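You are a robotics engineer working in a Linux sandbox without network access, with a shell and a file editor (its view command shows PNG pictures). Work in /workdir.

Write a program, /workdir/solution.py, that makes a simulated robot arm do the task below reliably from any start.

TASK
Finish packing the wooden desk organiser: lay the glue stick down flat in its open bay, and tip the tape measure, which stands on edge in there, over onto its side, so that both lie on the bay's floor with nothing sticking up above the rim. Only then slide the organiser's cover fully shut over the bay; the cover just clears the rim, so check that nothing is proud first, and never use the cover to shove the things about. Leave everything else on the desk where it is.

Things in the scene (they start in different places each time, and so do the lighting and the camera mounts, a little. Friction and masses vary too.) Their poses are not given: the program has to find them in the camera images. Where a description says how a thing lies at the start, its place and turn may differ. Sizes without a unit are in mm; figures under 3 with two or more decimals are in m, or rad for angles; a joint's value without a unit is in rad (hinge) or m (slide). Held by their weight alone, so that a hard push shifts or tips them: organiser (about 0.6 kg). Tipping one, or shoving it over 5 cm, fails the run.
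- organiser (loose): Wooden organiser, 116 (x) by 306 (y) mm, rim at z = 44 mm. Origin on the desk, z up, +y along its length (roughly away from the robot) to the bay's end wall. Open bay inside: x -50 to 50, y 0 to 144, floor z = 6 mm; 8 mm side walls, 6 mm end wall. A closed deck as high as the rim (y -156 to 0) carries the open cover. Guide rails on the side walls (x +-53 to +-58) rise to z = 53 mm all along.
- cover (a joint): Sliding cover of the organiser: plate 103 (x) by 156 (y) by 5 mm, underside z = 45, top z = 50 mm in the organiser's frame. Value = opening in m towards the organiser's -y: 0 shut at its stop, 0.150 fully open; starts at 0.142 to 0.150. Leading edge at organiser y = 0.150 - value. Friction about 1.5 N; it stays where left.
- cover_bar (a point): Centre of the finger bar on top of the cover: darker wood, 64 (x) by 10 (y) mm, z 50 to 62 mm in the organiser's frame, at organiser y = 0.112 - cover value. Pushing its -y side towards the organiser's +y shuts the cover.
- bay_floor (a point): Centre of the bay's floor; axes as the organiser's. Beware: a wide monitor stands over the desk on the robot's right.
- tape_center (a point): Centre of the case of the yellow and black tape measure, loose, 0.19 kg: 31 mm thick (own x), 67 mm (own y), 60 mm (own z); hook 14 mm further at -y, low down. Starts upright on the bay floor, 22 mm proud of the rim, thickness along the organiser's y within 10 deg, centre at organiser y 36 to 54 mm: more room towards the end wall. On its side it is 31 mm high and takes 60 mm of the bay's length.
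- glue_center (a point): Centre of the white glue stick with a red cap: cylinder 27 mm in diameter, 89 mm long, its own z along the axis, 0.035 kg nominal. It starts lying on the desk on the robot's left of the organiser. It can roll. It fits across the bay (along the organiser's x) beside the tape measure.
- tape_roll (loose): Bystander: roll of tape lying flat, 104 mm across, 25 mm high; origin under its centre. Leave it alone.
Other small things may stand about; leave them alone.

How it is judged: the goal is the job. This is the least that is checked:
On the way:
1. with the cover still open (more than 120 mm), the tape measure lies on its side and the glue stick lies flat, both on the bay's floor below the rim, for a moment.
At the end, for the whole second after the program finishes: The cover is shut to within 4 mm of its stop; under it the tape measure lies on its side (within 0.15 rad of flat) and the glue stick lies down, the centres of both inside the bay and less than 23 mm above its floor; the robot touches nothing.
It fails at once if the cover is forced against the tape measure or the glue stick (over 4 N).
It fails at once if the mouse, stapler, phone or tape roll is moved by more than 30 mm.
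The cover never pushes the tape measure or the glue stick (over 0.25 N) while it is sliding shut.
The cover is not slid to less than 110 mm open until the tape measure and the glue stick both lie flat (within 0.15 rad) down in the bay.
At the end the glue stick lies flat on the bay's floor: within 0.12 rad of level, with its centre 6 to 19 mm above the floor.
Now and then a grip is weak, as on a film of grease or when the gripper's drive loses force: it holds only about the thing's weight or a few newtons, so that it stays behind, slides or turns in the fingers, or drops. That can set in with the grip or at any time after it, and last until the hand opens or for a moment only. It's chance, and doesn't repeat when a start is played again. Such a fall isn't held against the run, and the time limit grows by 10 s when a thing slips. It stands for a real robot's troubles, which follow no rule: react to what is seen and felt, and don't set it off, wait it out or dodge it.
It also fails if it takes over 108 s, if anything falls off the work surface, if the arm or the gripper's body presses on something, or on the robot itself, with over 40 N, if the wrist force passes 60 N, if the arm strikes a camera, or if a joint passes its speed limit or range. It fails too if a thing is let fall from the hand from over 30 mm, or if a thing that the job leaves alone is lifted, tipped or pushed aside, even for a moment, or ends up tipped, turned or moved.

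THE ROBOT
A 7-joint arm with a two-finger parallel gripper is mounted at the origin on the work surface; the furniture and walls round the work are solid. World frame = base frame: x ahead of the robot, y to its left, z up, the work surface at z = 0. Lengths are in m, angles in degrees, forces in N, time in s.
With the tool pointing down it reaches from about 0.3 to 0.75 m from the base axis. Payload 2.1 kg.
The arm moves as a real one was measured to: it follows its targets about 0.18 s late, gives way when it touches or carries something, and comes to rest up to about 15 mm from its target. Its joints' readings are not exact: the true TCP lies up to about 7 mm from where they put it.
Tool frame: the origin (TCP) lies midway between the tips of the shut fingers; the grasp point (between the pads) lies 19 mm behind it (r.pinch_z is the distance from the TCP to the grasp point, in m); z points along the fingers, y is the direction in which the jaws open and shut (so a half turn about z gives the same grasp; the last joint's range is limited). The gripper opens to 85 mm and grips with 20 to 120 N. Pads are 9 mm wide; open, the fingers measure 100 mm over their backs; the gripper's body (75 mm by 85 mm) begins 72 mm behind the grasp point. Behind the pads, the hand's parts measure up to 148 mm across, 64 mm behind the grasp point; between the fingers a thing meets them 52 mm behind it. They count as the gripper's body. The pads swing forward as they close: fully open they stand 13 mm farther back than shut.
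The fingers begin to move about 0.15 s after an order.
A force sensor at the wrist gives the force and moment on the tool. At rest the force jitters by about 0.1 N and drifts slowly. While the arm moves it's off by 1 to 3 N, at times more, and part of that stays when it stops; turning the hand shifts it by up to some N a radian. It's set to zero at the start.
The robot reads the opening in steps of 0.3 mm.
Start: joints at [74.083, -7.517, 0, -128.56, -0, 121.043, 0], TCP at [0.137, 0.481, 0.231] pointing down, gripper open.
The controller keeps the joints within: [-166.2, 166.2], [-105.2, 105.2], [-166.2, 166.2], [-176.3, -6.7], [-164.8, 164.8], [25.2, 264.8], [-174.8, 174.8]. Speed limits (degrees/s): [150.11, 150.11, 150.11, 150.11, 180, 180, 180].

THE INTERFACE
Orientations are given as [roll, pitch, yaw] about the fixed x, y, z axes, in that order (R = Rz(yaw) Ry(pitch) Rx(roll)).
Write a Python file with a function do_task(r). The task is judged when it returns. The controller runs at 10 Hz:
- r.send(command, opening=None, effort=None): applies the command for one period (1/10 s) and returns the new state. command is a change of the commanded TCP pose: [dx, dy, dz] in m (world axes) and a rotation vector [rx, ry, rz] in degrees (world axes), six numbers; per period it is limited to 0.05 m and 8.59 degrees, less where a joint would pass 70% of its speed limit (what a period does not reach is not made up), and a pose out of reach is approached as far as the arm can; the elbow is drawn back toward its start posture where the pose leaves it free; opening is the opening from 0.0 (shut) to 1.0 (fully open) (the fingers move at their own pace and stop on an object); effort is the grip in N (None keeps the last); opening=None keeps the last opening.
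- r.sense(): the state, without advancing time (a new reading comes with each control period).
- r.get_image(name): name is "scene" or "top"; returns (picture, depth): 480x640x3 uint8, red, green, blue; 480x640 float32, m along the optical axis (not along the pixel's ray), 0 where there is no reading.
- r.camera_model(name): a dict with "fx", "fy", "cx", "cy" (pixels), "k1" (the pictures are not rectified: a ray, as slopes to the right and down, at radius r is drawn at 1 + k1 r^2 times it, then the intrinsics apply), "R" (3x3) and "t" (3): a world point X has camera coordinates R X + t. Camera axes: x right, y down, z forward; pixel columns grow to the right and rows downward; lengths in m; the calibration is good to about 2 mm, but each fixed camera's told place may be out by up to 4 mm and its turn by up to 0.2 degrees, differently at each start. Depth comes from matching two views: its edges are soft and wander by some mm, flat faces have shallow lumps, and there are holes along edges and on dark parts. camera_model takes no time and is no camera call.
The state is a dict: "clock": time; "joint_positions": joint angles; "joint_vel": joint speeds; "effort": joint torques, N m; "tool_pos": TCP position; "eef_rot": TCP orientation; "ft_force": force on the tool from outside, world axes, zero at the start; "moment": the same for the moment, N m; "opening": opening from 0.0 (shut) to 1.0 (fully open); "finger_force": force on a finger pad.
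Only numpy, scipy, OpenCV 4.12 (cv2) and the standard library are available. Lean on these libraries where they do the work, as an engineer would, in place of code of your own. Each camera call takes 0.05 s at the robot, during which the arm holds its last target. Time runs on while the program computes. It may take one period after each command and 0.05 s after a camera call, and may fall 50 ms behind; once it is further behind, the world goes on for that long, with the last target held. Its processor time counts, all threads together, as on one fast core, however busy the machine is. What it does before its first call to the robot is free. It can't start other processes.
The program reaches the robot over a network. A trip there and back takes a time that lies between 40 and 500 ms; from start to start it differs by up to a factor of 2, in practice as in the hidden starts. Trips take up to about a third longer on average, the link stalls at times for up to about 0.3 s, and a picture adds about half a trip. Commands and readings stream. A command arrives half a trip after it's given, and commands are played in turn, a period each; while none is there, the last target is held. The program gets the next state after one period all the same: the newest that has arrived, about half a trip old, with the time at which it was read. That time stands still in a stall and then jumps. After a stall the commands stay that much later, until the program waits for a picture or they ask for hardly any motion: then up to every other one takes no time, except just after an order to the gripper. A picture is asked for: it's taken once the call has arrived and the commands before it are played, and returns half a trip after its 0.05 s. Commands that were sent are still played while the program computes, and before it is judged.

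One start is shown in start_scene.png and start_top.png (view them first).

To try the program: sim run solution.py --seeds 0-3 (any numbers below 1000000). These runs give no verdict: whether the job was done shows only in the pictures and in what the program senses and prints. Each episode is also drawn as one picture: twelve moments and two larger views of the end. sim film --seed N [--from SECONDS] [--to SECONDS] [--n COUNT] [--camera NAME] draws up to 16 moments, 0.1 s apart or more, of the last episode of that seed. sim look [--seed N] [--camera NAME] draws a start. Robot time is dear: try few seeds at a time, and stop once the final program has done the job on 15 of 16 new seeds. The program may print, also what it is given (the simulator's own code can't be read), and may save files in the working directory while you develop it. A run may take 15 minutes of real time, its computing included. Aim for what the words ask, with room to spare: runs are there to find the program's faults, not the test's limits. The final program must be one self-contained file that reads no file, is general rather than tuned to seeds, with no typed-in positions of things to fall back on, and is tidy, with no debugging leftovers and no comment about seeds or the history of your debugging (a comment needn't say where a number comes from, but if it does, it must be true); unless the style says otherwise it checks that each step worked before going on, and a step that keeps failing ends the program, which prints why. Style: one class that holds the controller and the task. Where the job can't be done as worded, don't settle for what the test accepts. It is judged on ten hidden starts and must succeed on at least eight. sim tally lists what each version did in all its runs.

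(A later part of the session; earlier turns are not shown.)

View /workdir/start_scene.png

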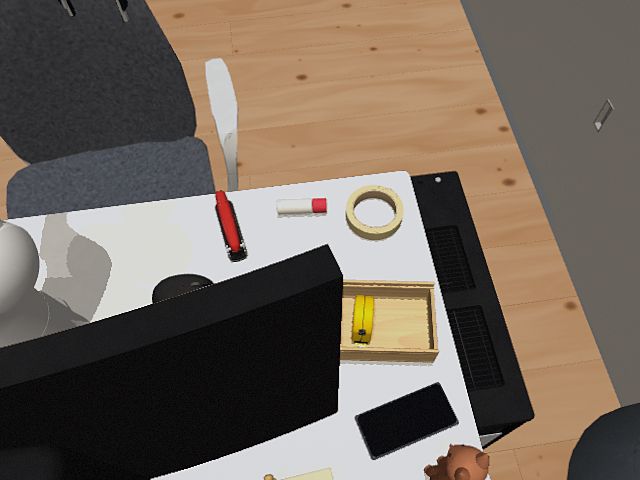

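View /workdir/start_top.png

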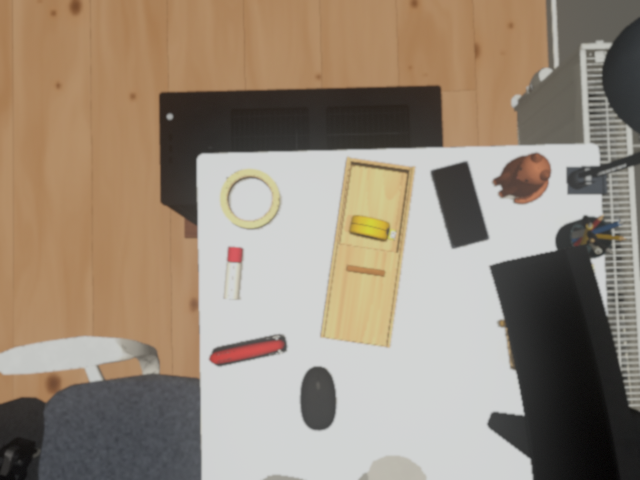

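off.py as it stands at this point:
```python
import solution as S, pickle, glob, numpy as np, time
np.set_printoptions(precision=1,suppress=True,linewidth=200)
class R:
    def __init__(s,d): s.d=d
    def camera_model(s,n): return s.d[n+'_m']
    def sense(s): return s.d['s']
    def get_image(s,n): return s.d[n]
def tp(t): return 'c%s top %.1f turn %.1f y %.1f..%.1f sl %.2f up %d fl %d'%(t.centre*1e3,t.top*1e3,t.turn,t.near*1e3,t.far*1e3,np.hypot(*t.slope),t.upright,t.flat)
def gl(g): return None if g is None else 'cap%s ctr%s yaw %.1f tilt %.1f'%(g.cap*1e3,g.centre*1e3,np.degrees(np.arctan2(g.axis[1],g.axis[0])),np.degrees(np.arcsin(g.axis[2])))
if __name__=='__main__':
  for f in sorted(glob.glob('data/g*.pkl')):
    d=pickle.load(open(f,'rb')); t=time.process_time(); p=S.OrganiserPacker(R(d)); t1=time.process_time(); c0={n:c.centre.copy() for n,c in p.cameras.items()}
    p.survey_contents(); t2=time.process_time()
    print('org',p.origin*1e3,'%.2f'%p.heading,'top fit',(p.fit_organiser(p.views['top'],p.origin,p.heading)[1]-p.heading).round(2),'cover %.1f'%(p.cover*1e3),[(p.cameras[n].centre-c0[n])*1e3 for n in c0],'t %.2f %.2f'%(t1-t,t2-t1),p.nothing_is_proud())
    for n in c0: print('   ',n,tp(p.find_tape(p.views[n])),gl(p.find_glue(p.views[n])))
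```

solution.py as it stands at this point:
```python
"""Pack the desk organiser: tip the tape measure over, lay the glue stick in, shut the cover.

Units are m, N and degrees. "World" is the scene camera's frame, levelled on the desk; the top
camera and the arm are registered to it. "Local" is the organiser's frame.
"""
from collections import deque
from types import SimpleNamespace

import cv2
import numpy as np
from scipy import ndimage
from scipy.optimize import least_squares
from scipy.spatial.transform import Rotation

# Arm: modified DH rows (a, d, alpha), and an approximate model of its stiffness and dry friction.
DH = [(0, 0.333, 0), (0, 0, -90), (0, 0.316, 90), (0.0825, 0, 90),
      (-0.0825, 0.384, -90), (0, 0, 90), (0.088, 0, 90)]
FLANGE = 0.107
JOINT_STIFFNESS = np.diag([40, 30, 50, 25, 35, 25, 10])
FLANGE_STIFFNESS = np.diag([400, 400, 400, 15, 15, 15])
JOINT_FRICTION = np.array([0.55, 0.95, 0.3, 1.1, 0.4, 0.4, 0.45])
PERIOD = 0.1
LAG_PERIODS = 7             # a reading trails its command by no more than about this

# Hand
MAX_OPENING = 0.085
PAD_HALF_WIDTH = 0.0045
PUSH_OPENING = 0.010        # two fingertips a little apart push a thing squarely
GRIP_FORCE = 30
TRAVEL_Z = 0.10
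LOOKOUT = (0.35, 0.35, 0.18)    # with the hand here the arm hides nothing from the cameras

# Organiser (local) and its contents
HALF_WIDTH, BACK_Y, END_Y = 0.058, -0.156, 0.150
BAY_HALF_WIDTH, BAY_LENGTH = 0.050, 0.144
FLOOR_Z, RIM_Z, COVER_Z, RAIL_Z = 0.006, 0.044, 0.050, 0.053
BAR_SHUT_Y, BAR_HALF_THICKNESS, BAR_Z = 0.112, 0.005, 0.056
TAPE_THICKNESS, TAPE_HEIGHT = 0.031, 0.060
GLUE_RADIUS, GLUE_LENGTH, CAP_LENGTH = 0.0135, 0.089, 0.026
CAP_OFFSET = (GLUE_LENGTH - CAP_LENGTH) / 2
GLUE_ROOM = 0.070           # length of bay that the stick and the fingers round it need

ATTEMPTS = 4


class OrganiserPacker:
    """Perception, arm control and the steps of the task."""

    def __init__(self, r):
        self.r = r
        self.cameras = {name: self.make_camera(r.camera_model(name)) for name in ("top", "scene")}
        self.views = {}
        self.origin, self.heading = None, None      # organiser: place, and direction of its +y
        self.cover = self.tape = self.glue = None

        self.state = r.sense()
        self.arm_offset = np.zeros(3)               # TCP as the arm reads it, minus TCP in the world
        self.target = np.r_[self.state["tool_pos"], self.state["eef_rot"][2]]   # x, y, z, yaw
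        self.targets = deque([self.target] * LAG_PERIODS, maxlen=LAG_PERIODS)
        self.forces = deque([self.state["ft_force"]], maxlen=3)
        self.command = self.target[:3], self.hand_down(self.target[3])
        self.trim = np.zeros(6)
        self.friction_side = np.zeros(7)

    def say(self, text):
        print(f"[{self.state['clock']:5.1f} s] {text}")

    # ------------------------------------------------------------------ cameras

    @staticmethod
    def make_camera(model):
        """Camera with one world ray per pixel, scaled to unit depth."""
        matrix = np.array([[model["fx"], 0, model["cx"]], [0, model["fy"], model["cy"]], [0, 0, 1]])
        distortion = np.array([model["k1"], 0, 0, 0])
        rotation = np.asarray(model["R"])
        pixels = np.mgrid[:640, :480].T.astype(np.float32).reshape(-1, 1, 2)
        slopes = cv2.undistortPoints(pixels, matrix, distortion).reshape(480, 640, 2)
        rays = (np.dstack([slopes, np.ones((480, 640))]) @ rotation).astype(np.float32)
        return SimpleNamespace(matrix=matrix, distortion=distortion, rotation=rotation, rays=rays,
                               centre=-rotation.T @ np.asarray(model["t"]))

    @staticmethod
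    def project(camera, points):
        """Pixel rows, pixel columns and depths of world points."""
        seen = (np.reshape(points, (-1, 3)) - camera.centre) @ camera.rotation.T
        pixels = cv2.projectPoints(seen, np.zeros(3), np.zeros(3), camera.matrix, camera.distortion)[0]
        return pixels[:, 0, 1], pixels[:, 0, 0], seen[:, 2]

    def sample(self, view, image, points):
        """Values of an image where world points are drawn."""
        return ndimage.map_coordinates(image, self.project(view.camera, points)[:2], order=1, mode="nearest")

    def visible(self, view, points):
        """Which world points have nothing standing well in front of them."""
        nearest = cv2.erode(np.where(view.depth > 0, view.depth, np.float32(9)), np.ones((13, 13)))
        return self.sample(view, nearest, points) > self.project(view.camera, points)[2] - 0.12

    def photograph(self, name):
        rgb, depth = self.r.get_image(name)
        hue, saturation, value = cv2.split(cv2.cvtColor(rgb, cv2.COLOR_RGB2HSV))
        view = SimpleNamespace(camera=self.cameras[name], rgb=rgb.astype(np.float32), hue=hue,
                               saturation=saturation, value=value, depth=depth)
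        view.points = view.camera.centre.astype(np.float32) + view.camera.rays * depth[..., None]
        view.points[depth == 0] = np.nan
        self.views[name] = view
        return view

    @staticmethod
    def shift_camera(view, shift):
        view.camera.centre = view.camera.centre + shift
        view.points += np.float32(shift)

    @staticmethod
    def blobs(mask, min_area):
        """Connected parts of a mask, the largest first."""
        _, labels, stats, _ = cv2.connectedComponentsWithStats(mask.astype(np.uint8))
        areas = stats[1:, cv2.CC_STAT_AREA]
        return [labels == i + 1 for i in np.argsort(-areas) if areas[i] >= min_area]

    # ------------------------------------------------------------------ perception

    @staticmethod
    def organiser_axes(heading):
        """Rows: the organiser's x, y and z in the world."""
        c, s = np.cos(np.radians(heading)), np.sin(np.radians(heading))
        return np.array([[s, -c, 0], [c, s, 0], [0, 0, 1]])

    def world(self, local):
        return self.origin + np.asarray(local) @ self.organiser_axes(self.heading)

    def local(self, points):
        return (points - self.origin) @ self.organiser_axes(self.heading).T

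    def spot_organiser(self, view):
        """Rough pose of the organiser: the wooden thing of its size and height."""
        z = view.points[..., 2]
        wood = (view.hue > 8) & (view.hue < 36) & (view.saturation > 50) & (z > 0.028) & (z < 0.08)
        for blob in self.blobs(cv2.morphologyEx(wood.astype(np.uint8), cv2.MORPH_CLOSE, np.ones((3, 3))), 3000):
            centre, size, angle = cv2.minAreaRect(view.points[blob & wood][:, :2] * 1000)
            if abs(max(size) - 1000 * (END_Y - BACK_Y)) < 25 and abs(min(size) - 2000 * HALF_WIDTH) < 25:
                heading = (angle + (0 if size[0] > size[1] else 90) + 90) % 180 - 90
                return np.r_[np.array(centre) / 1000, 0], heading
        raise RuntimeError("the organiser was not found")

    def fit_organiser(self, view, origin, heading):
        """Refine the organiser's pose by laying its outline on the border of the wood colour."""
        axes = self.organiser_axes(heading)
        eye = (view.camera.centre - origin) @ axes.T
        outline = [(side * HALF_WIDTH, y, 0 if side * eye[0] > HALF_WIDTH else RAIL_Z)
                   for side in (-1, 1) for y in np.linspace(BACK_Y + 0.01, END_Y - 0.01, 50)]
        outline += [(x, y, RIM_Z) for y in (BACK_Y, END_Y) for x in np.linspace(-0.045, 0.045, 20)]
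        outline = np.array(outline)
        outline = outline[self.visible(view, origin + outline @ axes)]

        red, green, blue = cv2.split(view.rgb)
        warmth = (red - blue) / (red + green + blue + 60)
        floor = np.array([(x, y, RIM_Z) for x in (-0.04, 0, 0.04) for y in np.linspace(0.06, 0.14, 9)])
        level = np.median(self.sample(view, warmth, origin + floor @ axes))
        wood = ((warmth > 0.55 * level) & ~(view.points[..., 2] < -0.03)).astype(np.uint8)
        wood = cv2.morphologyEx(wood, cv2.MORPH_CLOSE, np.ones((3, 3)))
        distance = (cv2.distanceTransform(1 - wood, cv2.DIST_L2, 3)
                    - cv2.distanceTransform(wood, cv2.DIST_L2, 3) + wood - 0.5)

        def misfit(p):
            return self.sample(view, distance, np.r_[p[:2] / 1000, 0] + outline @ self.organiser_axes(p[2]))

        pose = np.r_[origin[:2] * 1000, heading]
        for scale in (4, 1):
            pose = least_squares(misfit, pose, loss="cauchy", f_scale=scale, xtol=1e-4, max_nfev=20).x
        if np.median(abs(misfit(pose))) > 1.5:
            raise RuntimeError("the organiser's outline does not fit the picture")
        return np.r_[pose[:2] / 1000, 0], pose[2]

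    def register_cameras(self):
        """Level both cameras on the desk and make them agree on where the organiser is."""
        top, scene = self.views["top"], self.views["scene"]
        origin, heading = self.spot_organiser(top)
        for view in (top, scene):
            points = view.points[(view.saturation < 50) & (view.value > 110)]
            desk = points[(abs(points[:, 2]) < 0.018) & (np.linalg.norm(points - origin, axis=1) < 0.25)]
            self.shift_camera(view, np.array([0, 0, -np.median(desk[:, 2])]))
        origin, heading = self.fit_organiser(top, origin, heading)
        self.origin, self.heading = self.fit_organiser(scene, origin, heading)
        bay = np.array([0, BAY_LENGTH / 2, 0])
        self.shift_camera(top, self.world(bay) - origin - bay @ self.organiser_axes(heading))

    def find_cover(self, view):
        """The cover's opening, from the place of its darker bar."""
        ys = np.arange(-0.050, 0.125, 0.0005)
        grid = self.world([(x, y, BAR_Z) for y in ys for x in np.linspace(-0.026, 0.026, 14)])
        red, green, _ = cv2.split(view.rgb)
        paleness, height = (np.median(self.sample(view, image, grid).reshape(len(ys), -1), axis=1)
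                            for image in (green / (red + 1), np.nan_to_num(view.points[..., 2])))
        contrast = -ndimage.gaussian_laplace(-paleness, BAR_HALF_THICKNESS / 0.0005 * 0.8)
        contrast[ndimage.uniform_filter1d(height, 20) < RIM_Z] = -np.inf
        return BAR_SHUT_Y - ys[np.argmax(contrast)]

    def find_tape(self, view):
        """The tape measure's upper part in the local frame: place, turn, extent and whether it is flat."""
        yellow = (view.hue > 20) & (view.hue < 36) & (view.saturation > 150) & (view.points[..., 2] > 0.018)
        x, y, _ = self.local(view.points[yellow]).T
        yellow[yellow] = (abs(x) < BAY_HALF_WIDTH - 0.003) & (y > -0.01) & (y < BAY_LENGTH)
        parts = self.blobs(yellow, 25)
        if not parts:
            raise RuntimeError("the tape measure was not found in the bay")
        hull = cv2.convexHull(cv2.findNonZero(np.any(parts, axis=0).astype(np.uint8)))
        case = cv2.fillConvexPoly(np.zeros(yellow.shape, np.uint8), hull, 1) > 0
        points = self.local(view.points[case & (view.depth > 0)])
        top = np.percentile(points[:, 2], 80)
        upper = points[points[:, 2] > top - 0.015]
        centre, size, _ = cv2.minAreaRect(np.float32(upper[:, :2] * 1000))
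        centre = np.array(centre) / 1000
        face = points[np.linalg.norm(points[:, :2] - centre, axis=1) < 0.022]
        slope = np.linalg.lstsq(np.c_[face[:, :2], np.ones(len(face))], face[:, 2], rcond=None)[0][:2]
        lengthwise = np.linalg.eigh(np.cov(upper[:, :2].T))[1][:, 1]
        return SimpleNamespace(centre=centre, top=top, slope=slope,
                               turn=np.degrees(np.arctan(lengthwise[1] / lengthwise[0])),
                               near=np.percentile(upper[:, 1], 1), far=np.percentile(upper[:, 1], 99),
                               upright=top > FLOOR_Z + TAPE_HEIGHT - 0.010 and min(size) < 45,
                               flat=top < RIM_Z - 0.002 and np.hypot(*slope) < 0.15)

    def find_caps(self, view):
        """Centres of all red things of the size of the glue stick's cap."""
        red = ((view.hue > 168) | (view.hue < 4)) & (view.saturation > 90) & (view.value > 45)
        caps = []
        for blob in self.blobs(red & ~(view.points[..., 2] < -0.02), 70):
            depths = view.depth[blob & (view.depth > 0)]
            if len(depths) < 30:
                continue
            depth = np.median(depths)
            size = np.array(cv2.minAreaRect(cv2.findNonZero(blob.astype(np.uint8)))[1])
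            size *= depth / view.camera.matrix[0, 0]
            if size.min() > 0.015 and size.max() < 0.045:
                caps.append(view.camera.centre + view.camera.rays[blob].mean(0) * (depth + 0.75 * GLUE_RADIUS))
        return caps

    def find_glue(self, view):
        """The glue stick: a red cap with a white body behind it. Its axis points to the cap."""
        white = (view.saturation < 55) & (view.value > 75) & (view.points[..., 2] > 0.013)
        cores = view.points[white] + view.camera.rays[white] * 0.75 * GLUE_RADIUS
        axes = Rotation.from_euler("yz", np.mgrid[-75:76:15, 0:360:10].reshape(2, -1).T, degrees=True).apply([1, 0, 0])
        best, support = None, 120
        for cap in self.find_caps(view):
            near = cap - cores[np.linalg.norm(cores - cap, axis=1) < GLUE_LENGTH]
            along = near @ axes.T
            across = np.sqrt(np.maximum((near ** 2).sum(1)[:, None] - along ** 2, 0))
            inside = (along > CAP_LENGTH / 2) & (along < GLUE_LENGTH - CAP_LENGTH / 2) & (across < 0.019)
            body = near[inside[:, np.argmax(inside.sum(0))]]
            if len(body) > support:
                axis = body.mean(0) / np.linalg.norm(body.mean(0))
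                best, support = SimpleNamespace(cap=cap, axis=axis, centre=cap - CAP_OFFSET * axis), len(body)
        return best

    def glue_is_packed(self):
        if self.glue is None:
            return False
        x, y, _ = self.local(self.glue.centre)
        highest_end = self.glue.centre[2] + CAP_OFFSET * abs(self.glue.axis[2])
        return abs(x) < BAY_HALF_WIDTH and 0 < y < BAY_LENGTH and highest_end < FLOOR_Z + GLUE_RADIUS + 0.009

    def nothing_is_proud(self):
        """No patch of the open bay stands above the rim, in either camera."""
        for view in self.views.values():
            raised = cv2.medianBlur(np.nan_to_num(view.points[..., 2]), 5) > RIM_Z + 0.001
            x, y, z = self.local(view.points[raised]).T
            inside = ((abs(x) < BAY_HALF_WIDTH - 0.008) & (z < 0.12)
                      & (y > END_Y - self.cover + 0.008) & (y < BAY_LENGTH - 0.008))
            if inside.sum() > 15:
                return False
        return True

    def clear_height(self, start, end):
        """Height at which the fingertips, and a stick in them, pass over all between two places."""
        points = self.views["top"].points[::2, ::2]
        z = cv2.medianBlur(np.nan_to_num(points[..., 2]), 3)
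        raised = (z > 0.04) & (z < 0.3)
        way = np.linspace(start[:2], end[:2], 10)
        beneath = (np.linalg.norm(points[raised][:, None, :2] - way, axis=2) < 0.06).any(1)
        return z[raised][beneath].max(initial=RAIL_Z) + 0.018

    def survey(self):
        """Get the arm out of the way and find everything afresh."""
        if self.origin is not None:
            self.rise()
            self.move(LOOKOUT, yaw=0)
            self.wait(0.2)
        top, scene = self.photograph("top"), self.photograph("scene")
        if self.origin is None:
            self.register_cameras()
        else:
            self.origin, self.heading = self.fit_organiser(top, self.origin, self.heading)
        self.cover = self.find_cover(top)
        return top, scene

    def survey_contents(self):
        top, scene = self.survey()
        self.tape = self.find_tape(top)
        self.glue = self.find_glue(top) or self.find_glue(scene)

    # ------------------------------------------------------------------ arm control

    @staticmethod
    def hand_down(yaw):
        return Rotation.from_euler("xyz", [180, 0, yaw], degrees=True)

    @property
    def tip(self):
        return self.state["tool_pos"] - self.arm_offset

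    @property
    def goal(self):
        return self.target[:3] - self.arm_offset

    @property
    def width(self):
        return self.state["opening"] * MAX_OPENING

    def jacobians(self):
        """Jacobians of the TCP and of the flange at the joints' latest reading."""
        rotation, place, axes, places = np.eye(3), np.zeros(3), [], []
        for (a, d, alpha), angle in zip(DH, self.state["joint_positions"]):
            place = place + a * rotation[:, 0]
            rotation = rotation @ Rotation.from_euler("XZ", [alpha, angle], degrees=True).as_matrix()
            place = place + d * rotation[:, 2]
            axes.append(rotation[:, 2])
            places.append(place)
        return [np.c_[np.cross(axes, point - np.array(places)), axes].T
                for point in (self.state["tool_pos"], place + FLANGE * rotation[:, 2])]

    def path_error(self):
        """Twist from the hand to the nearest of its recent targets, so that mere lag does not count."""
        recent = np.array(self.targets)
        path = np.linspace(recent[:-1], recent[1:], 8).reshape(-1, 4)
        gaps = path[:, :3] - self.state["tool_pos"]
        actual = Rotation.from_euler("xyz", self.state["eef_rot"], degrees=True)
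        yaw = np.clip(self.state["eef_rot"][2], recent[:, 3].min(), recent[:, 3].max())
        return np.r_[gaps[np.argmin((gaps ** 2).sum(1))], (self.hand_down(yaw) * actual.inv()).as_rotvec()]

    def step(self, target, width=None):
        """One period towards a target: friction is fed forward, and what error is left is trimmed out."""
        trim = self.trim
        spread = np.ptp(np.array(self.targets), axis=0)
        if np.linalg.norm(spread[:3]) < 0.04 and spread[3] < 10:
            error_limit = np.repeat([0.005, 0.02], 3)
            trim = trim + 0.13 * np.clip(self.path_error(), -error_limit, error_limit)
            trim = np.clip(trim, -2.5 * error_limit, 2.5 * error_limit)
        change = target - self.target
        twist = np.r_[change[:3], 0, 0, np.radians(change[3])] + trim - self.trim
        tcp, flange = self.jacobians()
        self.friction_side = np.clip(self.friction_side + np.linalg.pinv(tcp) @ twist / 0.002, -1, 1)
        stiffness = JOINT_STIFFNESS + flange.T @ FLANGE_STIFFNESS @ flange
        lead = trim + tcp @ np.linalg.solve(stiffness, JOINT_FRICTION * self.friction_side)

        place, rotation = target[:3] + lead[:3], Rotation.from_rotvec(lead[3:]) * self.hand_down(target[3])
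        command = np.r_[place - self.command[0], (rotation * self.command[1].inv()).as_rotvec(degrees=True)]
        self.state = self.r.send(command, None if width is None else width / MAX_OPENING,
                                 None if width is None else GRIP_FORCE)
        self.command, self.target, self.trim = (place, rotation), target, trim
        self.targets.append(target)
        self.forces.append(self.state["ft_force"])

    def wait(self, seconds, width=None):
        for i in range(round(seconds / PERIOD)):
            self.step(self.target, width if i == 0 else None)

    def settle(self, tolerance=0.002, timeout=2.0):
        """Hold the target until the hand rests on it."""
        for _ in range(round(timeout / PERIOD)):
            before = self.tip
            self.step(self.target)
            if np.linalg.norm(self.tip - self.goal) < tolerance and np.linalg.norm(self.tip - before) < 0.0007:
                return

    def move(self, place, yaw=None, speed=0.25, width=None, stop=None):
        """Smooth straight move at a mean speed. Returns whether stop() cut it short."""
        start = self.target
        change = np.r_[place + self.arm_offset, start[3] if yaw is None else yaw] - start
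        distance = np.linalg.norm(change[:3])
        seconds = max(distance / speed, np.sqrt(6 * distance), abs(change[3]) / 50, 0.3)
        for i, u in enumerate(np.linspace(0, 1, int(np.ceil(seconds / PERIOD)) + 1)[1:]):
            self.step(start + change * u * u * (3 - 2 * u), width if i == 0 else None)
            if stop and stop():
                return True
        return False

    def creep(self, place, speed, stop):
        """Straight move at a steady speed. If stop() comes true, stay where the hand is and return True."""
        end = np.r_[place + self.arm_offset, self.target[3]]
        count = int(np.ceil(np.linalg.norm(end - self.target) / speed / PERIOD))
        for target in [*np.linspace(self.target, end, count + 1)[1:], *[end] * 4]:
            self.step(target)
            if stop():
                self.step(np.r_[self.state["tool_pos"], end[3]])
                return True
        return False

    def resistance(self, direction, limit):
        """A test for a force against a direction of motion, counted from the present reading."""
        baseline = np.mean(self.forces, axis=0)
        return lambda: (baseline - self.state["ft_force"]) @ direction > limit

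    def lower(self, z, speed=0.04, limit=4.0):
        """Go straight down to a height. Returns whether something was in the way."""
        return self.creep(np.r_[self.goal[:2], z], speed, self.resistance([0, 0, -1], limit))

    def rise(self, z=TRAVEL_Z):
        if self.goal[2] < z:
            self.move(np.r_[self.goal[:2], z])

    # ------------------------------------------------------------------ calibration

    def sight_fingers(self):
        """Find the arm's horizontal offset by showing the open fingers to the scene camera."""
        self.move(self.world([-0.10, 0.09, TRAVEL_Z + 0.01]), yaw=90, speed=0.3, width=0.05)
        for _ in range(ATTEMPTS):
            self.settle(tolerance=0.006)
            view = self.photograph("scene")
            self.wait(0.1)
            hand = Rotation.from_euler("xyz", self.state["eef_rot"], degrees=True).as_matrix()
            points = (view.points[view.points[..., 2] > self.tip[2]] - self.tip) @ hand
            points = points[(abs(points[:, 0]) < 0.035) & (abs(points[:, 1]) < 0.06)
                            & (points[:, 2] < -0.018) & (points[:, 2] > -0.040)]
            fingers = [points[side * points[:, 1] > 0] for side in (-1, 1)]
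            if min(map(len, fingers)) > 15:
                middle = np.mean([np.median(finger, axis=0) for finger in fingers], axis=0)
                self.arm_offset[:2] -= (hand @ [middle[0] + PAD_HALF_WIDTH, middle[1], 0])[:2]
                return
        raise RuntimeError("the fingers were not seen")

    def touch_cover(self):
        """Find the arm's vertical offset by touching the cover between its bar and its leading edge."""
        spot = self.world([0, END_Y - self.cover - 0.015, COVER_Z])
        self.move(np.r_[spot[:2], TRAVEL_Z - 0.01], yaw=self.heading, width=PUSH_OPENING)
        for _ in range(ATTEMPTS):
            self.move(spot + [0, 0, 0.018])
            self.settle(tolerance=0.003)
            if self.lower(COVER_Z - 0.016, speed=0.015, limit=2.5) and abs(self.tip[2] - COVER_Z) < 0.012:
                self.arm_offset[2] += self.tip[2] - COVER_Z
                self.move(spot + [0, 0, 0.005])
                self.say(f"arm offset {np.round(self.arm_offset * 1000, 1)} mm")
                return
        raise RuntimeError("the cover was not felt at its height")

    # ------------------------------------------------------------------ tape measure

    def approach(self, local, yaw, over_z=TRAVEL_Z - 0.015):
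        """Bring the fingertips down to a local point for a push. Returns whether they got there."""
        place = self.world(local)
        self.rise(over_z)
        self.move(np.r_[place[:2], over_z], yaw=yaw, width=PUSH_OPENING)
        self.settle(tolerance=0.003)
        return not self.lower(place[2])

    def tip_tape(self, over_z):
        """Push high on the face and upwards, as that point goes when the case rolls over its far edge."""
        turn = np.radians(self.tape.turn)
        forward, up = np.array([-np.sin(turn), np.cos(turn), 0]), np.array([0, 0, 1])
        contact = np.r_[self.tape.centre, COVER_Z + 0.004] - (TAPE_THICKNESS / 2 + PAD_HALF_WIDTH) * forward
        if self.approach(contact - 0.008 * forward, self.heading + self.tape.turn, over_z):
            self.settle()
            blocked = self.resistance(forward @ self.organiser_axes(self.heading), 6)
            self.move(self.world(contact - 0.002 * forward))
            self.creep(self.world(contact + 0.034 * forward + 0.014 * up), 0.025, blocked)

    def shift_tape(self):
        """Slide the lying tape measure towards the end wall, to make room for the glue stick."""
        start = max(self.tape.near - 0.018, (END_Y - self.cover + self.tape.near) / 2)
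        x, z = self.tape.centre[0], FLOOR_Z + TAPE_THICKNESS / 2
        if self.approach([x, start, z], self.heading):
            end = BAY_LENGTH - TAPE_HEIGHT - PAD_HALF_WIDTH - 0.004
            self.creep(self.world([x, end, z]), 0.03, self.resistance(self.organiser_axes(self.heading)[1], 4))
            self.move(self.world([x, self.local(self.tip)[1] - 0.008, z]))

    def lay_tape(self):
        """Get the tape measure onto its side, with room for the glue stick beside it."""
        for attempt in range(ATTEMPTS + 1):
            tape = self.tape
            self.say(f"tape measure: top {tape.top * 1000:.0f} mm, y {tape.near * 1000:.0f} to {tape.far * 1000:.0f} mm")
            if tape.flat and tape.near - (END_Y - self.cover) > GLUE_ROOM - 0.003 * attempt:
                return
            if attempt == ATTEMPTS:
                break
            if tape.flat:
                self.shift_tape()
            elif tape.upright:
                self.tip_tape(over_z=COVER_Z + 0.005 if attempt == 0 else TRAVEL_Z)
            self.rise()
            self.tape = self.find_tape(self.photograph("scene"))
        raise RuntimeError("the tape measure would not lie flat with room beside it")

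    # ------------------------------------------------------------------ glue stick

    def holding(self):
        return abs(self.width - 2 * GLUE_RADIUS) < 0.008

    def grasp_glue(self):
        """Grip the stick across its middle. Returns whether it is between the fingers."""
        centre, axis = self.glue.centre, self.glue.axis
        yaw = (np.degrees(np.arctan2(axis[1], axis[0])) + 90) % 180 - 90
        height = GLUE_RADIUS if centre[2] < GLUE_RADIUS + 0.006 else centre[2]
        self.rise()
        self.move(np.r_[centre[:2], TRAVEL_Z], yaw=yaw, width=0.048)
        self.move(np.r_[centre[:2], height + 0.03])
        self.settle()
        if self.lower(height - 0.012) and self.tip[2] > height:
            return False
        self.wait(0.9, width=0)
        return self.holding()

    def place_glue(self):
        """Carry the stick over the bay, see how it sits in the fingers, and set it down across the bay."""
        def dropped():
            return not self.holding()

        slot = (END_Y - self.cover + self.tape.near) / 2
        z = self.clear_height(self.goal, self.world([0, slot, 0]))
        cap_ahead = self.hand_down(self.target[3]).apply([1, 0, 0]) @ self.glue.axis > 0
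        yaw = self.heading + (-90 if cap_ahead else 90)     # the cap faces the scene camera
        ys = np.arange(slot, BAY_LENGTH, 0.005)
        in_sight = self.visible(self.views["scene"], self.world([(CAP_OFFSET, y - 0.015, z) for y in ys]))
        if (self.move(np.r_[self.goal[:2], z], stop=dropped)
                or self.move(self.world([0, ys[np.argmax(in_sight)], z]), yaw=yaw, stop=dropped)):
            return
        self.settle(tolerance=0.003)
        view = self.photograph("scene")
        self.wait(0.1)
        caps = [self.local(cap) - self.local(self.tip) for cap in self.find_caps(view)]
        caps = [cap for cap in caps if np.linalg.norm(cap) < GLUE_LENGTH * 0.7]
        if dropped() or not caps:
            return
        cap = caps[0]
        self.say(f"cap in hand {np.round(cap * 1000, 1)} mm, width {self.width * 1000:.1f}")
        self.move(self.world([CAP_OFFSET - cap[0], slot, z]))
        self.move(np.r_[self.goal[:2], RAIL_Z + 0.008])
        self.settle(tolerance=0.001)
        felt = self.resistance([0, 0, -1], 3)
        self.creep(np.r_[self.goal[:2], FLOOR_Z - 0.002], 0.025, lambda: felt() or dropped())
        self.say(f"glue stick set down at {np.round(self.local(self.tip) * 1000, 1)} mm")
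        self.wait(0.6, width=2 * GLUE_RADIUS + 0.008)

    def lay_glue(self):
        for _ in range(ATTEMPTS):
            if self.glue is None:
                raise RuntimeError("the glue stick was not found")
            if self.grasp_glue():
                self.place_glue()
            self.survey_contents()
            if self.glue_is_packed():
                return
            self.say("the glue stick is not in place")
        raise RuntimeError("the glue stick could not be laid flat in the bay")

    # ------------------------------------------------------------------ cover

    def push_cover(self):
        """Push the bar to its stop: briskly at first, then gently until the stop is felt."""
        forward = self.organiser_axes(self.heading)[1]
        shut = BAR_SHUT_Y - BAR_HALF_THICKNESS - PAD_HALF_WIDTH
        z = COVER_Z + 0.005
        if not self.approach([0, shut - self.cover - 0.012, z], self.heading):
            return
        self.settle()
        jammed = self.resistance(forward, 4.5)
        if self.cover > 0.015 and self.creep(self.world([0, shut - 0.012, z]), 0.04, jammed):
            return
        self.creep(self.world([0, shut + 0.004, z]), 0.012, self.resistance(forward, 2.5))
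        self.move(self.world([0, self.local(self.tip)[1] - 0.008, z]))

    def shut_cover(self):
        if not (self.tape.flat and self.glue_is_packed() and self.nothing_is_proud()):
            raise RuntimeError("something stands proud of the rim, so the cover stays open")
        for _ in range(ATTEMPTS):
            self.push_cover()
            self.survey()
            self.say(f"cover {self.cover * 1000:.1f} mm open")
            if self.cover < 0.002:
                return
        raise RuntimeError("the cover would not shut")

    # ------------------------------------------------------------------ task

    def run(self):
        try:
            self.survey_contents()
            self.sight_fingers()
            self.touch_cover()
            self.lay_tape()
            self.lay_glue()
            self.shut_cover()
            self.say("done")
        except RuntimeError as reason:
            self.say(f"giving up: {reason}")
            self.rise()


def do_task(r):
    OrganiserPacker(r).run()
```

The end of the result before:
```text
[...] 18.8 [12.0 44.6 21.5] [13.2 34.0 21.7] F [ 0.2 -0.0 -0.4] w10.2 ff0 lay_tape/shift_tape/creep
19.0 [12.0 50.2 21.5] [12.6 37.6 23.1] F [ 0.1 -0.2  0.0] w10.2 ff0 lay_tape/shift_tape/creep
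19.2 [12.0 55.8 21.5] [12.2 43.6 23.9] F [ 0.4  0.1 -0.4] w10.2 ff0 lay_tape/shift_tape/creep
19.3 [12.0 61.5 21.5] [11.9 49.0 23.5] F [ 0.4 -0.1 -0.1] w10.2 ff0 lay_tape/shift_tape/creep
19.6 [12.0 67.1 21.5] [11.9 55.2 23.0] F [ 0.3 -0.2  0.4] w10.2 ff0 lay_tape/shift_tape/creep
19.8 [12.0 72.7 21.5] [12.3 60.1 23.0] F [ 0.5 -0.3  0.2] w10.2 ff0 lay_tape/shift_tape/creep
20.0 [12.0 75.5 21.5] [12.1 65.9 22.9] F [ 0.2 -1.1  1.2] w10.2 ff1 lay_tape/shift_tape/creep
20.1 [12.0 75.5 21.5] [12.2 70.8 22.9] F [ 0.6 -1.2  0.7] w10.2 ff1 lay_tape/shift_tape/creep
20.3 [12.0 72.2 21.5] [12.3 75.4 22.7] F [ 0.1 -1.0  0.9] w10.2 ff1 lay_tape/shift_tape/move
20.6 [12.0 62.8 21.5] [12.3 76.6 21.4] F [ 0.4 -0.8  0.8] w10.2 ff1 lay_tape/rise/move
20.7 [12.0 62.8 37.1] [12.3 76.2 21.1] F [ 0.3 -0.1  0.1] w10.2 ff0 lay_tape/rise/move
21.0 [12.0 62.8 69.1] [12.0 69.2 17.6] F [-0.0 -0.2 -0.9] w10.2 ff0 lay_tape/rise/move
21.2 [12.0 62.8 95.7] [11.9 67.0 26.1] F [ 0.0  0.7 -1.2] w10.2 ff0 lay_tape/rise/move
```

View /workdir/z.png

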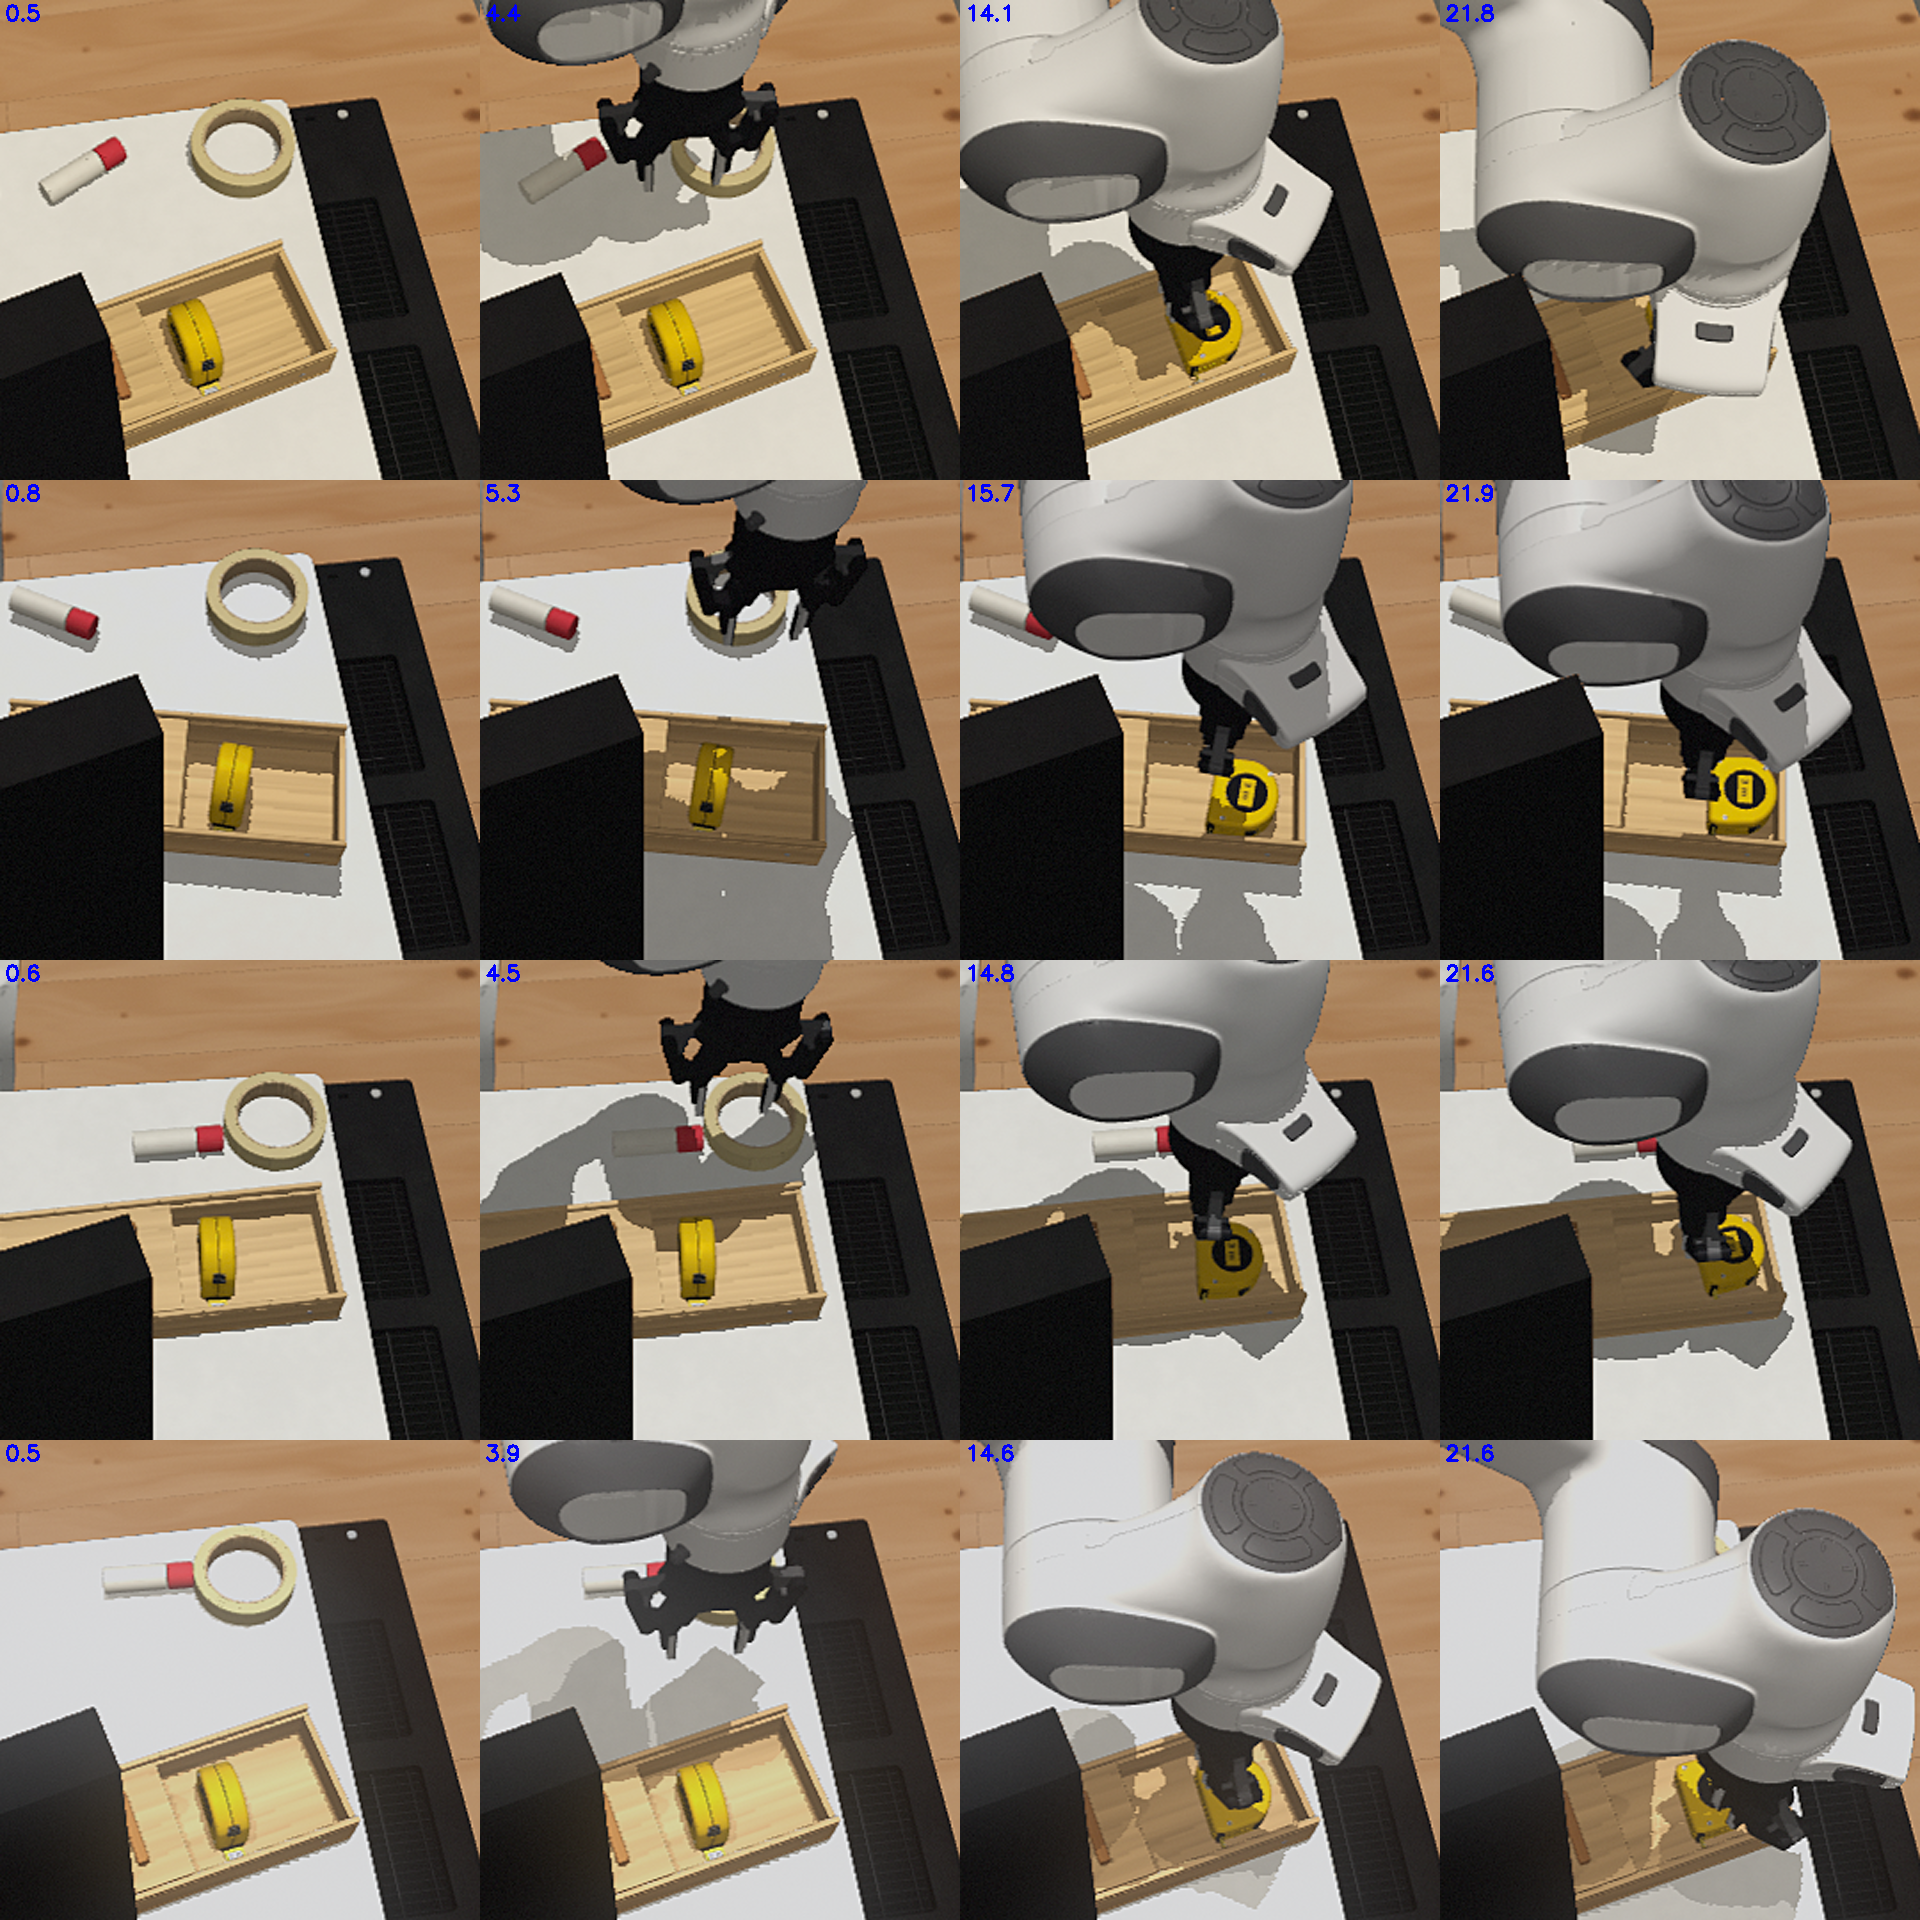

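```bash
cd /workdir; python3 - <<'E'
from off import *
import cv2
for f in sorted(glob.glob('data/g*.pkl')):
    d=pickle.load(open(f,'rb')); p=S.OrganiserPacker(R(d)); p.survey_contents()
    for n in('top','scene'):
        v=p.views[n]; L=p.local(v.points); x,y,z=np.moveaxis(L,-1,0)
        t=(abs(x-p.tape.centre[0])<.022)&(abs(y-p.tape.centre[1])<.01)&(z>.05)&(z<.08)
        w=(abs(x)<.055)&(y>.08)&(y<.148)&(z>.018)&(z<.06)
        print(n,'tape S',np.percentile(v.saturation[t],[15,50]),'H',np.percentile(v.hue[t],[5,50]),'| wood S',np.percentile(v.saturation[w],[50,99,100]),'H',np.percentile(v.hue[w],[50,99]), 'H of sat wood',np.percentile(v.hue[w&(v.saturation>=np.percentile(v.saturation[w],90))],[50,99]))
E
```

```text
top tape S [217.9 219. ] H [24. 24.] | wood S [110. 118. 120.] H [16. 17.] H of sat wood [16.  16.3]
scene tape S [184. 191.] H [22. 24.] | wood S [ 93. 102. 103.] H [16. 17.] H of sat wood [16. 17.]
top tape S [217. 219.] H [24. 24.] | wood S [104. 115. 117.] H [18. 19.] H of sat wood [17. 18.]
scene tape S [228. 234.] H [24. 25.] | wood S [110. 121. 126.] H [18. 19.] H of sat wood [17. 19.]
top tape S [223. 226.] H [24. 24.] | wood S [124. 133. 134.] H [19. 20.] H of sat wood [18. 19.]
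scene tape S [236. 246.] H [23. 25.] | wood S [128. 139. 144.] H [18. 20.] H of sat wood [17. 18.]
top tape S [220. 223.] H [24. 24.] | wood S [116. 128. 129.] H [18. 19.] H of sat wood [17. 18.]
scene tape S [232. 239.] H [23. 25.] | wood S [121. 133. 142.] H [17. 19.] H of sat wood [17. 18.]
top tape S [213. 217.] H [25. 28.] | wood S [100. 122. 126.] H [22. 26.] H of sat wood [18.  19.3]
scene tape S [230. 239.] H [25. 28.] | wood S [118. 148. 166.] H [18.  25.1] H of sat wood [16. 19.]
top tape S [210. 214.] H [26. 28.] | wood S [ 96. 119. 120.] H [21. 23.] H of sat wood [18. 19.]
scene tape S [185. 191.] H [24. 27.] | wood S [ 90.  111.3 122. ] H [16. 23.] H of sat wood [16. 18.]
top tape S [167. 171.] H [24. 27.] | wood S [82. 94. 96.] H [21. 27.] H of sat wood [18. 19.]
scene tape S [183. 191.] H [23. 27.] | wood S [ 88. 102. 106.] H [16. 29.] H of sat wood [15. 18.]
top tape S [215. 220.] H [24. 26.] | wood S [114. 129. 130.] H [18. 20.] H of sat wood [17.  18.1]
scene tape S [200. 207.] H [24. 26.] | wood S [106. 119. 122.] H [17. 21.] H of sat wood [17. 18.]
```

```bash
cd /workdir; python3 - <<'E'
s=open('solution.py').read()
def rep(a,b):
    global s
    assert s.count(a)==1,a
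    s=s.replace(a,b)
a=s.index("        yellow = (view.hue > 20)"); b=s.index("        case = cv2.fillConvexPoly")
s=s[:a]+'''        yellow = (view.hue > 20) & (view.hue < 36) & (view.saturation > 110) & (view.points[..., 2] > 0.018)
        x, y, z = self.local(view.points[yellow]).T
        yellow[yellow] = (abs(x) < BAY_HALF_WIDTH) & (y > -0.01) & (y < BAY_LENGTH) & (z < 0.09)
        vivid = np.percentile(view.saturation[yellow], 98) if yellow.any() else 255
        parts = self.blobs(yellow & (view.saturation > 0.78 * vivid), 60)
        if not parts:
            raise RuntimeError("the tape measure was not found in the bay")
        hull = cv2.convexHull(cv2.findNonZero(np.any(parts, axis=0).astype(np.uint8)))
'''+s[b:]
rep('''            self.rise()
            self.tape = self.find_tape(self.photograph("scene"))
''','''            self.survey_contents()
''')
rep("LOOKOUT = (0.35, 0.35, 0.18)","LOOKOUT = (0.36, 0.33, 0.16)")
rep("            self.move(LOOKOUT, yaw=0)\n            self.wait(0.2)","            self.move(LOOKOUT, yaw=0)\n            self.wait(0.1)")
rep("speed=0.25, width=None, stop=None","speed=0.3, width=None, stop=None")
rep("yaw=90, speed=0.3, width=0.05","yaw=90, width=0.05")
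rep("self.lower(height - 0.012)","self.lower(height - 0.011)")
open('solution.py','w').write(s)
E
cat solution.py tail.py > dev.py; sim run dev.py --seeds 1-6
```

```text
seed 1: ran (58.93 s, 0.36 s of it while the program computed)
  peaks (forces smoothed over 0.04 s; joint_speed as a share of its limit): {'wrist_N': 5.17, 'joint_speed': 0.36}
  printed:
      glue (array([-214.8,   12.8,   12.2]), array([-0.24,  0.97,  0.03])) tape [-4.  41.8] 62.2 [-0.01 -0.18] turn -3 cover 143.5
    [  8.6 s] arm offset [2.4 2.6 3. ] mm
    [  8.6 s] tape measure: top 62 mm, y 28 to 56 mm
      glue (array([-215.1,   13.3,   11.6]), array([-0.24,  0.97,  0.04])) tape [ 0.9 92.8] 37.0 [-0.04  0.02] turn -28 cover 143.0
    [ 14.8 s] tape measure: top 37 mm, y 63 to 121 mm
      glue (array([-214.6,   13.5,   12.1]), array([-0.26,  0.97,  0.01])) tape [-1.000e-01  1.126e+02] 36.7 [0.   0.01] turn 21 cover 143.0
    [ 24.3 s] tape measure: top 37 mm, y 84 to 141 mm
    [ 35.0 s] cap in hand [26.7  1.7  5.5] mm, width 23.6
    [ 40.4 s] glue stick set down at [ 4.6 45.6 10.9] mm
      glue (array([ 2. , 46.6, 18.4]), array([ 1.  ,  0.  , -0.01])) tape [ -0.5 112.1] 37.7 [-0.03  0.02] turn 52 cover 142.5
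    [ 56.8 s] cover 1.0 mm open
    [ 56.8 s] done
    organiser moved [([0.0, -0.3], -0.0), ([0.1, -0.3], -0.0), ([0.0, -0.3], -0.0), ([2.9, 0.5], -0.1)]
    data/r1799226084287.pkl
seed 2: ran (63.53 s, 0.3 s of it while the program computed)
  peaks (forces smoothed over 0.04 s; joint_speed as a share of its limit): {'wrist_N': 5.55, 'joint_speed': 0.37}
  printed:
      glue (array([-179.5, -134.8,   14. ]), array([0.36, 0.93, 0.01])) tape [-0.8 48.6] 64.5 [ 0.01 -0.08] turn -5 cover 142.5
    [ 10.7 s] arm offset [ 6.9 -5.7  3.1] mm
    [ 10.7 s] tape measure: top 65 mm, y 34 to 65 mm
      glue (array([-179. , -135.1,   13.1]), array([0.36, 0.93, 0.03])) tape [ 6.7 98.8] 37.0 [0.03 0.01] turn -7 cover 141.5
    [ 17.0 s] tape measure: top 37 mm, y 68 to 126 mm
      glue (array([-178.6, -135.3,   12.7]), array([0.35, 0.94, 0.01])) tape [  2.  113.2] 37.5 [0.06 0.01] turn 23 cover 141.5
    [ 26.6 s] tape measure: top 37 mm, y 83 to 142 mm
    [ 37.6 s] cap in hand [28.6  4.   8.1] mm, width 23.9
    [ 43.8 s] glue stick set down at [ 2.5 46.1  9.9] mm
      glue (array([ 2.2, 47.7, 17.4]), array([1.  , 0.03, 0.04])) tape [  3.3 112.5] 38.3 [ 0.04 -0.  ] turn 68 cover 141.5
    [ 61.2 s] cover 0.5 mm open
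    [ 61.2 s] done
    organiser moved [([-0.2, 0.4], -0.1), ([-0.1, 0.4], -0.1), ([-0.1, 0.4], -0.1), ([3.2, 0.6], 0.3)]
    data/r1799226095350.pkl
seed 3: ran (61.13 s, 0.22 s of it while the program computed)
  peaks (forces smoothed over 0.04 s; joint_speed as a share of its limit): {'wrist_N': 5.35, 'joint_speed': 0.37}
  printed:
      glue (array([-140.5,   27.9,   12.1]), array([0.05, 1.  , 0.02])) tape [-5.6 45.1] 63.7 [0.12 0.38] turn -8 cover 142.0
    [  9.7 s] arm offset [ 3.9 -2.6  3.1] mm
    [  9.7 s] tape measure: top 64 mm, y 31 to 59 mm
      glue (array([-140.6,   27.2,   12.3]), array([0.06, 1.  , 0.02])) tape [ 2.  92.4] 37.4 [0.04 0.05] turn -11 cover 141.0
    [ 15.9 s] tape measure: top 37 mm, y 63 to 120 mm
      glue (array([-140. ,   27.3,   12.1]), array([0.04, 1.  , 0.02])) tape [ -0.6 112.5] 36.8 [0.01 0.07] turn -11 cover 141.0
    [ 25.5 s] tape measure: top 37 mm, y 83 to 141 mm
    [ 36.8 s] cap in hand [31.5  1.4  6.7] mm, width 23.6
    [ 42.1 s] glue stick set down at [ 0.3 47.1 10.1] mm
      glue (array([ 2.2, 47.8, 17.7]), array([ 1.  , -0.  ,  0.06])) tape [  0.3 112.3] 36.8 [0.08 0.08] turn -13 cover 141.0
    [ 58.9 s] cover 0.5 mm open
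    [ 58.9 s] done
    organiser moved [([-0.0, 0.3], -0.0), ([-0.0, 0.3], 0.0), ([-0.0, 0.3], 0.0), ([3.9, 1.7], 0.6)]
    data/r1799226085501.pkl
seed 4: ran (59.64 s, 0.29 s of it while the program computed)
  peaks (forces smoothed over 0.04 s; joint_speed as a share of its limit): {'wrist_N': 5.71, 'joint_speed': 0.37}
  printed:
      glue (array([-252.3,   69. ,   12.8]), array([0.29, 0.95, 0.06])) tape [-2.2 48.1] 62.5 [-0.01  0.1 ] turn -4 cover 146.0
    [  9.4 s] arm offset [ 7.5 -1.4  3. ] mm
    [  9.4 s] tape measure: top 62 mm, y 33 to 63 mm
      glue (array([-252.3,   68.1,   12.9]), array([0.29, 0.95, 0.07])) tape [ 3.3 96.8] 38.5 [0.1  0.04] turn -7 cover 145.5
    [ 15.7 s] tape measure: top 38 mm, y 69 to 124 mm
      glue (array([-250.6,   67.5,   13.5]), array([0.24, 0.97, 0.03])) tape [  2. 113.] 38.6 [ 0.06 -0.01] turn -15 cover 145.0
    [ 25.4 s] tape measure: top 39 mm, y 84 to 141 mm
    [ 35.5 s] cap in hand [33.8  1.3  7. ] mm, width 23.2
    [ 40.7 s] glue stick set down at [-2.4 45.3 13.2] mm
      glue (array([-4. , 46.4, 18. ]), array([ 1.  , -0.04, -0.  ])) tape [  2.1 112.3] 38.2 [-0.02 -0.01] turn -6 cover 145.5
    [ 57.5 s] cover 0.5 mm open
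    [ 57.5 s] done
    organiser moved [([-0.1, 0.5], 0.1), ([-0.2, 0.4], 0.0), ([-0.1, 0.4], 0.1), ([3.5, 1.7], 0.3)]
    data/r1799226102551.pkl
seed 5: ran (57.77 s, 0.15 s of it while the program computed)
  peaks (forces smoothed over 0.04 s; joint_speed as a share of its limit): {'wrist_N': 5.48, 'joint_speed': 0.38}
  printed:
      glue (array([-123.7,  -26.7,   12.4]), array([0.46, 0.89, 0.03])) tape [ 0.7 41.3] 64.5 [0.06 0.59] turn -2 cover 147.5
    [  9.9 s] arm offset [ 4.3 -0.5  3. ] mm
    [  9.9 s] tape measure: top 64 mm, y 28 to 55 mm
      glue (array([-123.1,  -27.8,   13.4]), array([0.45, 0.89, 0.01])) tape [ 0.4 90. ] 37.9 [-0.03 -0.05] turn 3 cover 146.5
    [ 16.1 s] tape measure: top 38 mm, y 61 to 118 mm
      glue (array([-123.1,  -27.6,   12.3]), array([0.45, 0.89, 0.02])) tape [  1.8 113.2] 37.0 [-0.04  0.  ] turn -19 cover 146.5
    [ 25.6 s] tape measure: top 37 mm, y 84 to 143 mm
    [ 35.5 s] cap in hand [27.7  2.7  3.7] mm, width 23.2
    [ 39.4 s] glue stick set down at [ 3.4 43.9 13.9] mm
      glue (array([ 1.8, 46.2, 17.2]), array([ 1.  , -0.04,  0.04])) tape [  1.5 112.7] 36.8 [ 0.05 -0.09] turn -23 cover 146.5
    [ 55.6 s] cover 0.5 mm open
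    [ 55.6 s] done
    organiser moved [([0.1, 0.5], -0.1), ([0.0, 0.4], -0.1), ([0.1, 0.4], -0.0), ([3.5, 0.8], 0.2)]
    data/r1799226183125.pkl
seed 6: ran (60.86 s, 0.22 s of it while the program computed)
  peaks (forces smoothed over 0.04 s; joint_speed as a share of its limit): {'wrist_N': 5.29, 'joint_speed': 0.37}
  printed:
      glue (array([-268.3,  -24.6,   12.4]), array([-0.21,  0.98,  0.02])) tape [ 0.2 48.6] 64.0 [ 0.06 -0.02] turn -2 cover 143.5
    [ 10.4 s] arm offset [ 1.9 -3.6  3. ] mm
    [ 10.4 s] tape measure: top 64 mm, y 33 to 62 mm
      glue (array([-268.3,  -24.5,   12.9]), array([-0.21,  0.98, -0.01])) tape [ 4.2 95.8] 36.7 [-0.03  0.02] turn -9 cover 143.0
    [ 16.8 s] tape measure: top 37 mm, y 67 to 124 mm
      glue (array([-269.1,  -24.9,   12.9]), array([-0.18,  0.98,  0.06])) tape [  3.7 113.9] 38.4 [0.05 0.05] turn -3 cover 143.0
    [ 26.4 s] tape measure: top 38 mm, y 85 to 142 mm
    [ 36.4 s] cap in hand [33.2  2.1  7.6] mm, width 23.9
    [ 40.4 s] glue stick set down at [-2.3 46.2  9.5] mm
      glue (array([ 0.5, 46.6, 17.7]), array([1.  , 0.02, 0.08])) tape [  3.4 113.7] 37.9 [0.07 0.02] turn 4 cover 143.0
    [ 58.7 s] cover 0.5 mm open
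    [ 58.7 s] done
    organiser moved [([0.1, -0.0], 0.0), ([0.0, -0.0], 0.0), ([0.0, 0.0], -0.0), ([2.8, -0.1], -0.0)]
    data/r1799226189452.pkl
seed 1 drawn, picture: /workdir/pics/film_20_1.png
seed 2 drawn, picture: /workdir/pics/film_20_2.png
seed 3 drawn, picture: /workdir/pics/film_20_3.png
seed 4 drawn, picture: /workdir/pics/film_20_4.png
seed 5 drawn, picture: /workdir/pics/film_20_5.png
seed 6 drawn, picture: /workdir/pics/film_20_6.png
6 run
```

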